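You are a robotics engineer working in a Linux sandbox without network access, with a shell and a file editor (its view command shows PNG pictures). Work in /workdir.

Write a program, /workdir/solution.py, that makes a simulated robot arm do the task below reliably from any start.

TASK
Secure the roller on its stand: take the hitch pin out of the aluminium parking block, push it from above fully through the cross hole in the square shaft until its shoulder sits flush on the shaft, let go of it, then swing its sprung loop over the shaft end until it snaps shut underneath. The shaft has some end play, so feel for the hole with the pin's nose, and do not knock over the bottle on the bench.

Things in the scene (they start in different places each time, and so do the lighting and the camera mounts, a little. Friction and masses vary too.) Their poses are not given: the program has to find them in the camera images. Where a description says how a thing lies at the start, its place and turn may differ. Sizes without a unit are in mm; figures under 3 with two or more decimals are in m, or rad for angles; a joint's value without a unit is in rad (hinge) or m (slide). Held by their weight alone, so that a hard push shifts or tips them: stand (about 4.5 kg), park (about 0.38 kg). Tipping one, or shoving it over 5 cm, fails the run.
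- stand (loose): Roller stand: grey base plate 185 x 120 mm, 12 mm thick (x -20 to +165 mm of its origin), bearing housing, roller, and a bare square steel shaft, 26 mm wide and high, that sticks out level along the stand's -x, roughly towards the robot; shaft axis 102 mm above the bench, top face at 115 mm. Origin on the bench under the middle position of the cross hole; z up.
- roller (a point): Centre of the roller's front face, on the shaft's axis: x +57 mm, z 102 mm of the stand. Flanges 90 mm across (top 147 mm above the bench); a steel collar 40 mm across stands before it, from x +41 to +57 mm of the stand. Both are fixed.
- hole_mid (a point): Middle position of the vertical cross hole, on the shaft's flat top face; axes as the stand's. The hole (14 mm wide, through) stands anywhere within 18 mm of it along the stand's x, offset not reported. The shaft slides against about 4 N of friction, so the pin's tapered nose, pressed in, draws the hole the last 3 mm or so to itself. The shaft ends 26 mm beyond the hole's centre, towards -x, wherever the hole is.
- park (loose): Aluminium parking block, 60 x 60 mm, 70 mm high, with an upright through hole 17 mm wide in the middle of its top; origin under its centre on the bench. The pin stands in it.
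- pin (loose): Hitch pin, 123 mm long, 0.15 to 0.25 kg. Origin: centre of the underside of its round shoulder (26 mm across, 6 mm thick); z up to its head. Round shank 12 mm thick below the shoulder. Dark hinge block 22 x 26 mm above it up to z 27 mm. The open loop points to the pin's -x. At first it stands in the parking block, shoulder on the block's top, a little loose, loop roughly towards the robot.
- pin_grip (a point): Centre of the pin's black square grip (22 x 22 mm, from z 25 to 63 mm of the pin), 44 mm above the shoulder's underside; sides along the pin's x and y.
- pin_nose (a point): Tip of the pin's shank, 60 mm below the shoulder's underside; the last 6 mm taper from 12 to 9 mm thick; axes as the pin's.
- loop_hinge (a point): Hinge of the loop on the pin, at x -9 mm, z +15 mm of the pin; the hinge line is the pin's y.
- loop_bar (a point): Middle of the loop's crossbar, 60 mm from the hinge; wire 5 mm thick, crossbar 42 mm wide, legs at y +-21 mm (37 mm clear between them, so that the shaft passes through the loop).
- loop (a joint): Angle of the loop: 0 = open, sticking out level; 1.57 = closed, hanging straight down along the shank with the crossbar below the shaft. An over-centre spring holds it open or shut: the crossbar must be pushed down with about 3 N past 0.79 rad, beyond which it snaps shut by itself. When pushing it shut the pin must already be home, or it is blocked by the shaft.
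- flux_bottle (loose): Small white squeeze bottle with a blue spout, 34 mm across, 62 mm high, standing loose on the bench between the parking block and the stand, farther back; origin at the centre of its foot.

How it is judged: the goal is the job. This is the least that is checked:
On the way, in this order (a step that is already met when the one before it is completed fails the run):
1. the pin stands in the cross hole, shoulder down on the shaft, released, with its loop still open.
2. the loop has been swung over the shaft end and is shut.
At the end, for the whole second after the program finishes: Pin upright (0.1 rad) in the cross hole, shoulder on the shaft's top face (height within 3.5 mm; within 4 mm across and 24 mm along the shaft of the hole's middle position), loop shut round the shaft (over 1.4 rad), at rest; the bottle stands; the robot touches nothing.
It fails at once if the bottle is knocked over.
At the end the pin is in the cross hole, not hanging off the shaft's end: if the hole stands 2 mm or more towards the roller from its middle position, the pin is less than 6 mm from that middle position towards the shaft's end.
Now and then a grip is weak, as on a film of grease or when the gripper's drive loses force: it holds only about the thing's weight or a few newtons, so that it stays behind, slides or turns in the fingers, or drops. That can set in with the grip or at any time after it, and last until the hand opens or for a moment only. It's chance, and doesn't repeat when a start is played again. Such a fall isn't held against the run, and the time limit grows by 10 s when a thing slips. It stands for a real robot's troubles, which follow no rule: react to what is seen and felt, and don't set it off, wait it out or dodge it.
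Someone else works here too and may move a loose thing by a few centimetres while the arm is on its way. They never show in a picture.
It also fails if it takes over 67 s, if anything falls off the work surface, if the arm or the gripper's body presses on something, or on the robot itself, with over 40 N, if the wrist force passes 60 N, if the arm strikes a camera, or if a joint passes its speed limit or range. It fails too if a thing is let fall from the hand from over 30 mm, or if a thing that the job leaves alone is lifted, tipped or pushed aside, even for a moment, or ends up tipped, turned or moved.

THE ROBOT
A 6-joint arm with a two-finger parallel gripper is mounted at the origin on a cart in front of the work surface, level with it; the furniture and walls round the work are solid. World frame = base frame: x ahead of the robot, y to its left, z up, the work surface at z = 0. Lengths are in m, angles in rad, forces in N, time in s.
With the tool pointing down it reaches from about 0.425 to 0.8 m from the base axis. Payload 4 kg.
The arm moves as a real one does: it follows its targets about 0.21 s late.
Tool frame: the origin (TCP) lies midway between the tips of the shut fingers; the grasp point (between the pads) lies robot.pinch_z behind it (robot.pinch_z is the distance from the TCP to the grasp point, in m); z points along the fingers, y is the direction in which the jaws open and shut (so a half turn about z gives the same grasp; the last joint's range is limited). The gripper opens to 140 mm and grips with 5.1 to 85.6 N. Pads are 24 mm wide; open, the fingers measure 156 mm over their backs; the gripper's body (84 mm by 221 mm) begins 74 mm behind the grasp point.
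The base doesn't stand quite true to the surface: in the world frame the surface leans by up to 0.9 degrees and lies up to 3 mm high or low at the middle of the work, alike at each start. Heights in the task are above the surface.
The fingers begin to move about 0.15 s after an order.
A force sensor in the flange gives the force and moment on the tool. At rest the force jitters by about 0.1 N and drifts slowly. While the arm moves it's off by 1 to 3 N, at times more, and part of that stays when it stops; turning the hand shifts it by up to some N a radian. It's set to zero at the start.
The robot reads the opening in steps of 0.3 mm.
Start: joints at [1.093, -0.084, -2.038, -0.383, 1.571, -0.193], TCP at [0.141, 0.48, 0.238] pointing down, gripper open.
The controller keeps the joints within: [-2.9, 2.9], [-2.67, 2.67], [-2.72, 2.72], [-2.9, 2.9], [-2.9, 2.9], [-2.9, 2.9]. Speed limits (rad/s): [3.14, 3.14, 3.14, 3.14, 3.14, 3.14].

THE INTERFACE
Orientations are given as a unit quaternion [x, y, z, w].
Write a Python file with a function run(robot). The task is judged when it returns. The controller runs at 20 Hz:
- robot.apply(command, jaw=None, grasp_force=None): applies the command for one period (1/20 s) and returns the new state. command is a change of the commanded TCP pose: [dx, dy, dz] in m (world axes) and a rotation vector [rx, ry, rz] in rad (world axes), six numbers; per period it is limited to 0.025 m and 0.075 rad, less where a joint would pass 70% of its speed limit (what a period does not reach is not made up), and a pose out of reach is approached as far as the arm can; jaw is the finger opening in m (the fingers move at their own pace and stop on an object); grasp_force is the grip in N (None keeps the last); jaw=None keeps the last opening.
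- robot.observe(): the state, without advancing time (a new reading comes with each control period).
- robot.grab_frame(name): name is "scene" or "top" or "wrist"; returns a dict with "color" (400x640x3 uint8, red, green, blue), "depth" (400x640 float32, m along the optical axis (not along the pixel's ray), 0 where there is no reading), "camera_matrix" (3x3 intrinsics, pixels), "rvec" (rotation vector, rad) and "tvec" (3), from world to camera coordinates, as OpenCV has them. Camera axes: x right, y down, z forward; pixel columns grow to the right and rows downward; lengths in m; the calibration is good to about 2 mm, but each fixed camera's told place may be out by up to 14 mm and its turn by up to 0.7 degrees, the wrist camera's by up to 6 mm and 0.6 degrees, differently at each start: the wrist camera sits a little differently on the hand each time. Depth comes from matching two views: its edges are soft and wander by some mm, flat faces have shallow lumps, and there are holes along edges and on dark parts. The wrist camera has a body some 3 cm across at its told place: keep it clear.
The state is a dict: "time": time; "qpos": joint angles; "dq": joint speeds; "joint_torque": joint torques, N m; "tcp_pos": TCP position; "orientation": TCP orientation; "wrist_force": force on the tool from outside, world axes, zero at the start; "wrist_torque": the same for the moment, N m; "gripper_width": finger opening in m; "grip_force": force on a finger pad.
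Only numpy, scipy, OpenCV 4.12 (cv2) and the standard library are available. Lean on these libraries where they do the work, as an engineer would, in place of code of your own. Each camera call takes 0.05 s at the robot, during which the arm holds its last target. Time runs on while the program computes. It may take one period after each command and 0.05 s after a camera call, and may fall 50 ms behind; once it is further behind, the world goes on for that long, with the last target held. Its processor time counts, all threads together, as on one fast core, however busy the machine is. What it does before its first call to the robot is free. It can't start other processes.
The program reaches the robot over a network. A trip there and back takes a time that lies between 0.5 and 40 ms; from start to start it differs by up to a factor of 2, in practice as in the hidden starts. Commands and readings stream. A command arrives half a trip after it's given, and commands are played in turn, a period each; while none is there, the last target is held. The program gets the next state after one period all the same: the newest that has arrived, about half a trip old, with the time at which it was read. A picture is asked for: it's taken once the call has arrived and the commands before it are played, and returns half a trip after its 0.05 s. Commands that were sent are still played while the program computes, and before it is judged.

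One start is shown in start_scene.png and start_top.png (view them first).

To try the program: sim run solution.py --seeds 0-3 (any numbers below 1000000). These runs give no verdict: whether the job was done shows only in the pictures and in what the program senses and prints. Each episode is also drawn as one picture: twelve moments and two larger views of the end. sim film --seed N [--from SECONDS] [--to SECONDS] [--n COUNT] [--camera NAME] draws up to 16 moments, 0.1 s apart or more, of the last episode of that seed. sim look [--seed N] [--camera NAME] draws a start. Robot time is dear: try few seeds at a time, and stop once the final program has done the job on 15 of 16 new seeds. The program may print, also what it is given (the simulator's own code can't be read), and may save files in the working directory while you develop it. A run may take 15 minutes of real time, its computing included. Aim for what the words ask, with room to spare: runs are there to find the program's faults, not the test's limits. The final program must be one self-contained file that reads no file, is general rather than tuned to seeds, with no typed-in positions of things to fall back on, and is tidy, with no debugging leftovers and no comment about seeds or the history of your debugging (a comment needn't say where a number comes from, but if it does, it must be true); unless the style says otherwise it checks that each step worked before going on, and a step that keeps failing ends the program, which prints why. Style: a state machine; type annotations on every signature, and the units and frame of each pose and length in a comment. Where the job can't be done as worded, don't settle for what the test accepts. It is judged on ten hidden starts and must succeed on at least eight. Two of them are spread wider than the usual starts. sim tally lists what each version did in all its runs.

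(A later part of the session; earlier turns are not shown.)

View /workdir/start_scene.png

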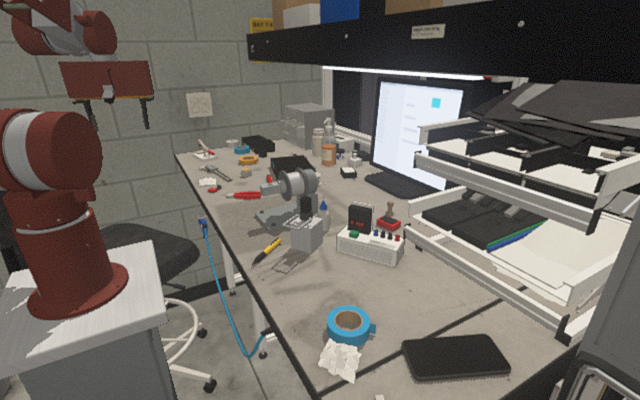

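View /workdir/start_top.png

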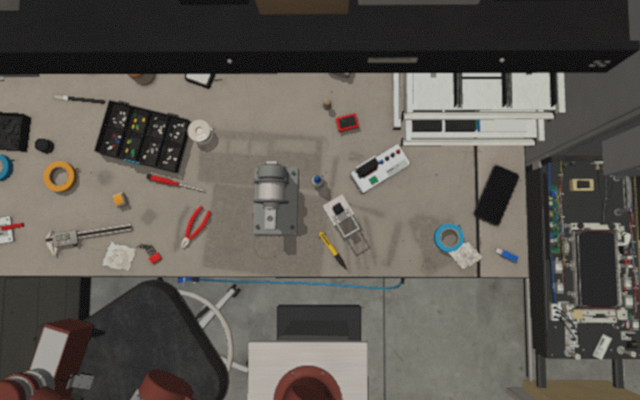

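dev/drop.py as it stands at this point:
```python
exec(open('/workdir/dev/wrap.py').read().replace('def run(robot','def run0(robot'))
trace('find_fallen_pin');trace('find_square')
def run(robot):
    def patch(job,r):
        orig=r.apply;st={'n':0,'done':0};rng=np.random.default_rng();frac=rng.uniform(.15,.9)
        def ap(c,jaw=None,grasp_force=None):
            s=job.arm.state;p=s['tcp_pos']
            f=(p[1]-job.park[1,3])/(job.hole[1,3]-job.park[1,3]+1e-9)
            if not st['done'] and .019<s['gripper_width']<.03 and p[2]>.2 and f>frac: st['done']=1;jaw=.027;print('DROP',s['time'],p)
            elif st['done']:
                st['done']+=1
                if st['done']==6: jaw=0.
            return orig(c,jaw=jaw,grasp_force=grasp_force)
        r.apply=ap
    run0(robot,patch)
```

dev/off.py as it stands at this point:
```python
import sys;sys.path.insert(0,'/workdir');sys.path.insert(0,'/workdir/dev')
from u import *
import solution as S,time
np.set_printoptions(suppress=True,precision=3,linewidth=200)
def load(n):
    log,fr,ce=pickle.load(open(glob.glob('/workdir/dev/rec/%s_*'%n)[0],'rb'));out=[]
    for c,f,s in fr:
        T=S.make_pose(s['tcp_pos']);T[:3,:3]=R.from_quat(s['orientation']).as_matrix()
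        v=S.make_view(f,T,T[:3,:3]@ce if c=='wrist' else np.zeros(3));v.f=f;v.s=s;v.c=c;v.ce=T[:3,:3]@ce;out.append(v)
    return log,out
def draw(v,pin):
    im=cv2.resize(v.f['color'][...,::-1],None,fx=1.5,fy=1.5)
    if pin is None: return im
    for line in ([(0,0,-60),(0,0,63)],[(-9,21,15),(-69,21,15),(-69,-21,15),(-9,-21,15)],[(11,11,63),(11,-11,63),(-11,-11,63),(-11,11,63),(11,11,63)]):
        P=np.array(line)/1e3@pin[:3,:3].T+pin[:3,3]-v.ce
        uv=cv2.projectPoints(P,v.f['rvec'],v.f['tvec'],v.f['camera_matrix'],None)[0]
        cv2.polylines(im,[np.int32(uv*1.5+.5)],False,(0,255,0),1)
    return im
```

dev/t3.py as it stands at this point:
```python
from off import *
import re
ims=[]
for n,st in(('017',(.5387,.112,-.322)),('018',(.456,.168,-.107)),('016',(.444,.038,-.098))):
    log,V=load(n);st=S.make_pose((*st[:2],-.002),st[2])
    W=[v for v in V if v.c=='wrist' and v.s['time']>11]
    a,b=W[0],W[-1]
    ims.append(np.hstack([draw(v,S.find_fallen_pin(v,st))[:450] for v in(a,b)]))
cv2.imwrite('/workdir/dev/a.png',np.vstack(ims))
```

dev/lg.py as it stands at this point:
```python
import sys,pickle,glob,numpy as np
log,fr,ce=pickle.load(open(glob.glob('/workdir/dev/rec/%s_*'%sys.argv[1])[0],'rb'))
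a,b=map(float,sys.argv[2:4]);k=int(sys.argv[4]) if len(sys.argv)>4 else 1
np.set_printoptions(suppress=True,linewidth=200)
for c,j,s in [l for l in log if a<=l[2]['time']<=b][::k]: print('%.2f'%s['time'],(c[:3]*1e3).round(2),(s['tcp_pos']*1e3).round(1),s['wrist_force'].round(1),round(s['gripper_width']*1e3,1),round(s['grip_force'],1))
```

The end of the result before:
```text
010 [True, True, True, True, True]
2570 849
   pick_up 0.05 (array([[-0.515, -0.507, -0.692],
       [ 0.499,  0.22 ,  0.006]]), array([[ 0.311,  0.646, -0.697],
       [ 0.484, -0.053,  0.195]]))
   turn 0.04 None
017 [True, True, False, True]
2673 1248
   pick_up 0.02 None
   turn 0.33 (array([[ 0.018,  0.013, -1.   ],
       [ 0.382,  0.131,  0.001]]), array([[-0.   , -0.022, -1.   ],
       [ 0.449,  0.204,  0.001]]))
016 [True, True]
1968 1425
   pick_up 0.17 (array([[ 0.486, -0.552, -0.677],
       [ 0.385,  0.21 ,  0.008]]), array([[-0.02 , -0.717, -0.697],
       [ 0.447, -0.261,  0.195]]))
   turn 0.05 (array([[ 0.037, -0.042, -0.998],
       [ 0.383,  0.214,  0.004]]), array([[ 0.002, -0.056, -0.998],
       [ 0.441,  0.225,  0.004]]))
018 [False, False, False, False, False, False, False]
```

```bash
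cd /workdir; sim run dev/drop.py --seeds 17-20 > dev/out.txt; grep -v '^ *\. \(find_grip\|measure\|hang\|find_square N\|find_stand\|loop_h\)' dev/out.txt
```

```text
seed 17: ran (57.61 s, 1.73 s of it while the program computed)
  peaks (forces smoothed over 0.04 s; joint_speed as a share of its limit): {'wrist_N': 12.1, 'joint_speed': 0.48}
  printed:
      0.0 s  SURVEY
      0.5 s  LOOK_AT_PIN
                . find_square [ 447.3 -258.2  134.4] yaw 0.000 zx 0.000 zz 1.00
      4.7 s  GRASP
                . find_square [ 447.2 -258.   134.3] yaw 0.020 zx 0.000 zz 1.00
      7.7 s  LIFT
                . find_held_pin [ 0.4  0.1 29.9] yaw -0.000 zx -0.015 zz -1.00
      9.9 s  LOOK_AT_HOLE
    DROP 10.8083 [ 0.41440586 -0.09299321  0.24113038]
             LOOK_AT_HOLE failed: the pin has slipped out of the fingers
     11.4 s  FIND_LOST_PIN
                . find_fallen_pin [411.7 162.    7.8] yaw -1.136 zx -0.016 zz -0.03
     13.5 s  LOOK_AT_FALLEN_PIN
                . find_fallen_pin [410.8 162.3   8.6] yaw -1.163 zx -0.008 zz -0.04
     15.2 s  PICK_UP
     24.6 s  PUT_BACK
                . find_held_pin [-27.7  -0.   31.5] yaw 0.025 zx 0.681 zz -0.73
     31.1 s  LOOK_AT_PIN
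                . find_square [ 447.4 -258.6  134.4] yaw 0.500 zx 0.000 zz 1.00
     32.8 s  GRASP
                . find_square [ 447.3 -258.4  134.3] yaw 0.530 zx 0.000 zz 1.00
     35.9 s  LIFT
                . find_held_pin [-0.4  0.2 29.8] yaw -0.000 zx -0.005 zz -1.00
     38.1 s  LOOK_AT_HOLE
                . find_held_pin [-0.4  0.2 29.5] yaw -0.000 zx -0.003 zz -1.00
                . find_hole [433.6  40.6 112.5] yaw -0.094 zx 0.000 zz 1.00
     40.1 s  FEEL_FOR_HOLE
                . find_held_pin [-0.3  0.2 29.5] yaw -0.000 zx -0.009 zz -1.00
     43.8 s  PUSH_HOME
                . find_held_pin [ 0.1  0.2 29.7] yaw -0.000 zx -0.015 zz -1.00
     47.3 s  RELEASE
     48.2 s  CHECK_PIN
                . find_square [434.9  40.6 176. ] yaw -0.094 zx 0.000 zz 1.00
     49.6 s  SHUT_LOOP
     54.9 s  CHECK_LOOP
                . find_square [433.3  41.3 176. ] yaw -0.084 zx 0.000 zz 1.00
    Done: the pin is home and its loop is shut.
    /workdir/dev/rec/022_1865.pkl
seed 18: ran (51.02 s, 2.83 s of it while the program computed)
  peaks (forces smoothed over 0.04 s; joint_speed as a share of its limit): {'wrist_N': 18.42, 'joint_speed': 0.67}; upsets: ['stand was moved 35 mm at 16.4 s']
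  printed:
      0.0 s  SURVEY
      0.5 s  LOOK_AT_PIN
                . find_square [ 488.3 -179.7  132.6] yaw 0.000 zx 0.000 zz 1.00
      4.5 s  GRASP
                . find_square [ 488.7 -179.9  132.6] yaw 0.140 zx 0.000 zz 1.00
      7.5 s  LIFT
                . find_held_pin [-0.3 -0.2 30.2] yaw 0.000 zx -0.011 zz -1.00
      9.7 s  LOOK_AT_HOLE
    DROP 11.1833 [0.43781013 0.17412391 0.23937047]
             LOOK_AT_HOLE failed: the pin has slipped out of the fingers
     11.7 s  FIND_LOST_PIN
                . find_fallen_pin [438.6 348.4  14.3] yaw -0.790 zx 0.935 zz 0.02
     14.1 s  LOOK_AT_FALLEN_PIN
                . find_fallen_pin [436.9 348.5  14.5] yaw -0.486 zx 0.938 zz 0.02
     15.5 s  PICK_UP
             PICK_UP failed: the fingers did not shut on the grip
     19.6 s  FIND_LOST_PIN
                . find_fallen_pin [436.1 348.3  14.5] yaw -0.709 zx 0.935 zz 0.02
     24.0 s  LOOK_AT_FALLEN_PIN
                . find_fallen_pin [437.1 348.   14.5] yaw -0.550 zx 0.939 zz 0.02
     25.7 s  PICK_UP
             PICK_UP failed: the fingers did not shut on the grip
     29.5 s  FIND_LOST_PIN
                . find_fallen_pin [436.4 348.1  14.6] yaw -0.225 zx 0.935 zz 0.02
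     33.8 s  LOOK_AT_FALLEN_PIN
                . find_fallen_pin [437.5 348.4  14.5] yaw -0.415 zx 0.937 zz 0.02
     35.8 s  PICK_UP
             PICK_UP failed: the fingers did not shut on the grip
     39.6 s  FIND_LOST_PIN
                . find_fallen_pin [436.6 348.1  14.6] yaw -0.542 zx 0.935 zz 0.02
     44.0 s  LOOK_AT_FALLEN_PIN
                . find_fallen_pin [437.6 347.9  14.4] yaw -0.559 zx 0.935 zz 0.02
     45.8 s  PICK_UP
             PICK_UP failed: the fingers did not shut on the grip
    Giving up in PICK_UP: the fingers did not shut on the grip
    /workdir/dev/rec/021_1867.pkl
seed 19: ran (17.77 s, 1.18 s of it while the program computed)
  peaks (forces smoothed over 0.04 s; joint_speed as a share of its limit): {'wrist_N': 4.35, 'joint_speed': 0.42}
  printed:
      0.0 s  SURVEY
      0.5 s  LOOK_AT_PIN
                . find_square [ 483.4 -251.7  132.7] yaw 0.000 zx 0.000 zz 1.00
      4.8 s  GRASP
                . find_square [ 483.4 -252.8  132.7] yaw -0.440 zx 0.000 zz 1.00
      7.9 s  LIFT
                . find_held_pin [-0.5 -0.1 30.3] yaw -0.000 zx -0.015 zz -1.00
     10.4 s  LOOK_AT_HOLE
    DROP 11.0833 [ 0.46977506 -0.18189194  0.24096559]
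             LOOK_AT_HOLE failed: the pin has slipped out of the fingers
     11.9 s  FIND_LOST_PIN
                . find_fallen_pin [423.9 -12.9  18.9] yaw -0.080 zx 0.076 zz 0.10
     14.2 s  LOOK_AT_FALLEN_PIN
                . find_fallen_pin [424.1 -13.   19. ] yaw -0.085 zx 0.081 zz 0.10
             LOOK_AT_FALLEN_PIN failed: the hand has no room to take the fallen pin
    Giving up in LOOK_AT_FALLEN_PIN: the hand has no room to take the fallen pin
    /workdir/dev/rec/020_1871.pkl
seed 20: ran (16.63 s, 0.5 s of it while the program computed)
  peaks (forces smoothed over 0.04 s; joint_speed as a share of its limit): {'wrist_N': 3.09, 'joint_speed': 0.42}; upsets: ['stand was moved 26 mm at 2.0 s']
  printed:
      0.0 s  SURVEY
      0.4 s  LOOK_AT_PIN
                . find_square [ 488.4 -175.8  133.2] yaw 0.000 zx 0.000 zz 1.00
      4.5 s  GRASP
                . find_square [ 489.3 -175.1  133. ] yaw 0.370 zx 0.000 zz 1.00
      7.6 s  LIFT
                . find_held_pin [-0.3 -0.2 30.1] yaw -0.000 zx -0.007 zz -1.00
     10.2 s  LOOK_AT_HOLE
    DROP 11.1583 [0.44039127 0.02397993 0.24161349]
             LOOK_AT_HOLE failed: the pin has slipped out of the fingers
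     11.7 s  FIND_LOST_PIN
                . find_fallen_pin [389.3 115.5  39.1] yaw -1.202 zx -0.247 zz 0.67
     13.7 s  LOOK_AT_FALLEN_PIN
                . find_fallen_pin [390.1 115.4  38.8] yaw -1.202 zx -0.262 zz 0.67
             LOOK_AT_FALLEN_PIN failed: the hand has no room to take the fallen pin
    Giving up in LOOK_AT_FALLEN_PIN: the hand has no room to take the fallen pin
    /workdir/dev/rec/019_1869.pkl
seed 17 drawn, picture: /workdir/pics/film_26_17.png
seed 18 drawn, picture: /workdir/pics/film_26_18.png
seed 19 drawn, picture: /workdir/pics/film_26_19.png
seed 20 drawn, picture: /workdir/pics/film_26_20.png
4 run
```

```bash
cd /workdir; cat > dev/t3.py <<'E'
from off import *
ims=[]
for n in sys.argv[1:]:
    log,V=load(n);st=S.make_pose((2,2,0))
    v=V[-1];ims.append(draw(v,S.find_fallen_pin(v,st))[:450])
if len(ims)%2: ims.append(ims[0]*0)
cv2.imwrite('/workdir/dev/a.png',np.vstack([np.hstack(ims[i:i+2]) for i in range(0,len(ims),2)]))
E
python3 dev/t3.py 021 020 019; python3 dev/lg.py 021 17.3 19.6 2; python3 dev/lg.py 022 15 31 8
```

View /workdir/dev/a.png

View /workdir/pics/film_26_17.png

```text
17.34 [-0.   -0.   -1.68] [496.1 370.8  65.3] [ 1.1 -0.  -0.2] 45.8 0.0
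17.44 [0. 0. 0.] [495.  370.1  52.2] [ 0.3 -0.2 -1.4] 45.8 0.0
17.54 [0. 0. 0.] [495.3 370.1  46.4] [0.5 1.2 0.3] 45.8 0.0
17.64 [0. 0. 0.] [496.8 370.8  45.7] [0.6 0.6 0.4] 45.8 0.0
17.74 [0. 0. 0.] [497.  370.8  45.1] [0.4 0.5 0.4] 45.8 0.0
17.84 [0. 0. 0.] [496.7 370.7  44.3] [ 0.6  0.6 -0. ] 45.8 0.0
17.94 [0. 0. 0.] [496.7 370.6  44. ] [0.6 0.5 0.4] 45.8 0.0
18.04 [-0.8  -0.29 -1.39] [496.7 370.6  43.9] [0.9 0.5 0.6] 45.8 0.0
18.14 [-1.58 -0.58 -2.73] [496.5 370.6  43.2] [1.  0.7 1.3] 45.8 0.0
18.24 [-2.01 -0.74 -3.48] [494.9 369.7  39.9] [0.7 0.1 0.7] 45.8 0.0
18.34 [-2.09 -0.77 -3.63] [492.3 368.4  35.2] [1.  0.3 0.2] 45.8 0.0
18.44 [-1.83 -0.67 -3.18] [489.2 367.   29.7] [1.1 0.2 0.3] 45.8 0.0
18.54 [-1.23 -0.45 -2.14] [485.1 365.7  23.1] [0.4 0.5 0.3] 45.8 0.0
18.64 [-0.29 -0.11 -0.5 ] [481.3 364.6  17.1] [ 1.   0.2 -0.1] 45.8 0.0
18.74 [0. 0. 0.] [480.6 364.2  14.8] [-0.2 -1.3  9.4] 46.2 4.3
18.84 [0. 0. 0.] [480.6 364.2  14.3] [-1.1 -1.7 16.7] 46.2 8.3
18.94 [0. 0. 0.] [480.6 364.3  14.2] [-1.7 -1.8 18.3] 46.2 9.1
19.04 [0. 0. 0.] [480.7 364.3  14.4] [-2.  -1.7 14. ] 46.2 7.0
19.14 [0. 0. 0.] [480.8 364.3  14.5] [-2.6 -2.1 11.6] 46.2 5.7
19.24 [0. 0. 0.] [480.9 364.5  14.6] [-1.8 -1.1  9.4] 46.2 4.5
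19.34 [1.83 0.71 3.4 ] [481.  364.5  14.7] [-1.7 -1.2  8.2] 46.2 4.0
19.44 [2.96 1.14 5.51] [480.9 364.7  15.5] [-0.7  0.   0.3] 46.2 0.2
19.54 [2.58 1.   4.81] [483.  365.9  20.1] [ 0.4 -0.2 -1.1] 45.8 0.0
15.04 [0. 0. 0.] [381.7 161.4 179.9] [ 1.6 -0.7  0.1] 109.9 0.0
15.80 [ 0.36  0.89 -1.06] [381.4 162.6 178.4] [ 1.2 -1.   0.6] 89.3 0.0
16.20 [ 0.79  1.97 -2.35] [384.7 169.9 169.8] [ 1.3 -0.8  0.1] 46.2 0.0
16.60 [ 0.97  2.41 -2.87] [390.9 185.4 150.8] [ 1.  -0.6  0. ] 46.2 0.0
17.00 [ 0.89  2.21 -2.63] [398.1 204.2 127.4] [ 0.2 -0.6 -0.2] 46.2 0.0
17.40 [ 0.55  1.37 -1.63] [404.6 221.5 106.2] [-0.  -0.6 -0.6] 46.2 0.0
17.80 [-0.   -0.   -1.68] [408.4 231.6  94.1] [-0.1 -0.7 -0.4] 45.8 0.0
18.20 [-0.   -0.   -4.56] [410.5 233.3  64.7] [-0.2 -1.9 -0.3] 45.8 0.0
18.60 [0. 0. 0.] [410.5 233.4  36.2] [-0.4 -0.8  0.1] 45.8 0.0
19.00 [ 0.01 -1.19 -1.12] [410.1 233.2  34.8] [-0.4 -0.5 -0.2] 45.8 0.0
19.40 [ 0.02 -2.71 -2.56] [410.1 221.7  23.6] [-0.5 -0.5 -0.3] 45.8 0.0
19.80 [0. 0. 0.] [410.2 205.2   8.3] [-0.2 -0.7 -0.9] 45.8 0.0
20.20 [0. 0. 0.] [410.3 204.2   7.3] [-0.7 -0.7 -0.5] 45.8 0.0
20.60 [0.  0.  4.9] [410.3 204.    7.3] [-0.9 -0.5 -0.1] 21.6 70.0
21.00 [ 0.   0.  11.2] [409.2 203.5  53. ] [-0.6 -1.8 -2.8] 21.6 70.0
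21.40 [ 0.29 -3.76  1.01] [410.5 203.6 122.1] [-0.7 -0.8 -1.8] 21.6 70.0
21.80 [  0.79 -10.17   2.75] [412.4 170.3 135.2] [-1.4  0.4 -2.4] 21.6 70.0
22.20 [  1.05 -13.57   3.67] [419.2  89.5 157.2] [ 0.3  0.6 -2.5] 21.6 70.0
22.60 [  1.08 -13.95   3.77] [426.8 -17.2 185.2] [ 1.   0.2 -1.9] 21.6 70.0
23.00 [  0.87 -11.3    3.05] [ 434.7 -125.4  213.8] [ 1.1 -0.1 -1.2] 21.6 70.0
23.40 [ 0.44 -5.64  1.52] [ 440.8 -213.   238.1] [ 1.4  0.2 -0.1] 21.6 70.0
23.80 [-0.    0.   -6.16] [ 444.6 -255.1  250.1] [ 0.5 -0.3 -0.3] 21.6 70.0
24.20 [0. 0. 0.] [ 445.7 -258.4  210.9] [ 1.8 -1.  -1.7] 21.6 70.0
24.60 [0. 0. 0.] [ 446.1 -258.8  198. ] [ 1.2  0.1 -0.4] 21.6 70.0
25.18 [0. 0. 0.] [ 445.9 -259.1  187.9] [ 1.5 -0.  -0.4] 21.6 70.0
25.57 [0. 0. 0.] [ 446.1 -258.7  179.9] [ 1.3  0.1 -0.6] 21.6 70.0
25.98 [ 0.   0.  -0.6] [ 446.1 -258.7  179.3] [ 1.1 -0.2 -0.6] 21.6 70.0
26.38 [ 0.   0.  -0.6] [ 446.  -258.6  174.8] [ 1.4 -0.2 -0.6] 21.6 70.0
26.77 [ 0.   0.  -0.6] [ 446.  -258.6  170. ] [ 1.4  0.1 -0.4] 21.6 70.0
27.18 [ 0.   0.  -0.6] [ 446.  -258.7  165.3] [ 1.6  0.1 -0.6] 21.6 70.0
27.57 [ 0.   0.  -1.5] [ 446.2 -258.7  160. ] [1.3 0.4 0.1] 21.6 70.0
27.98 [ 0.   0.  -1.5] [ 446.1 -258.6  148.5] [ 1.5 -0.1 -0.7] 21.6 70.0
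28.38 [ 0.   0.  -1.5] [ 446.1 -258.7  136.7] [ 1.   0.1 -0.1] 21.6 70.0
28.77 [ 0.   0.  -1.5] [ 446.1 -258.7  124.7] [ 1.6 -0.4 -0.6] 21.6 70.0
29.18 [ 0.   0.  -0.6] [ 446.1 -258.7  115.4] [ 1.5  0.2 -0.5] 21.6 70.0
29.57 [-0.   0.   0.6] [ 447.7 -259.5  114. ] [-0.6  0.8  9.7] 21.6 70.0
29.98 [0. 0. 0.] [ 446.8 -258.8  112.2] [0.8 0.  1. ] 40.8 0.0
30.38 [-3.49 -1.97  4.27] [ 447.1 -259.   112.9] [1.8 0.1 1. ] 45.8 0.0
30.77 [-1.01 -0.4   7.66] [ 431.5 -268.1  134.2] [2.2 0.  0.5] 45.8 0.0
```

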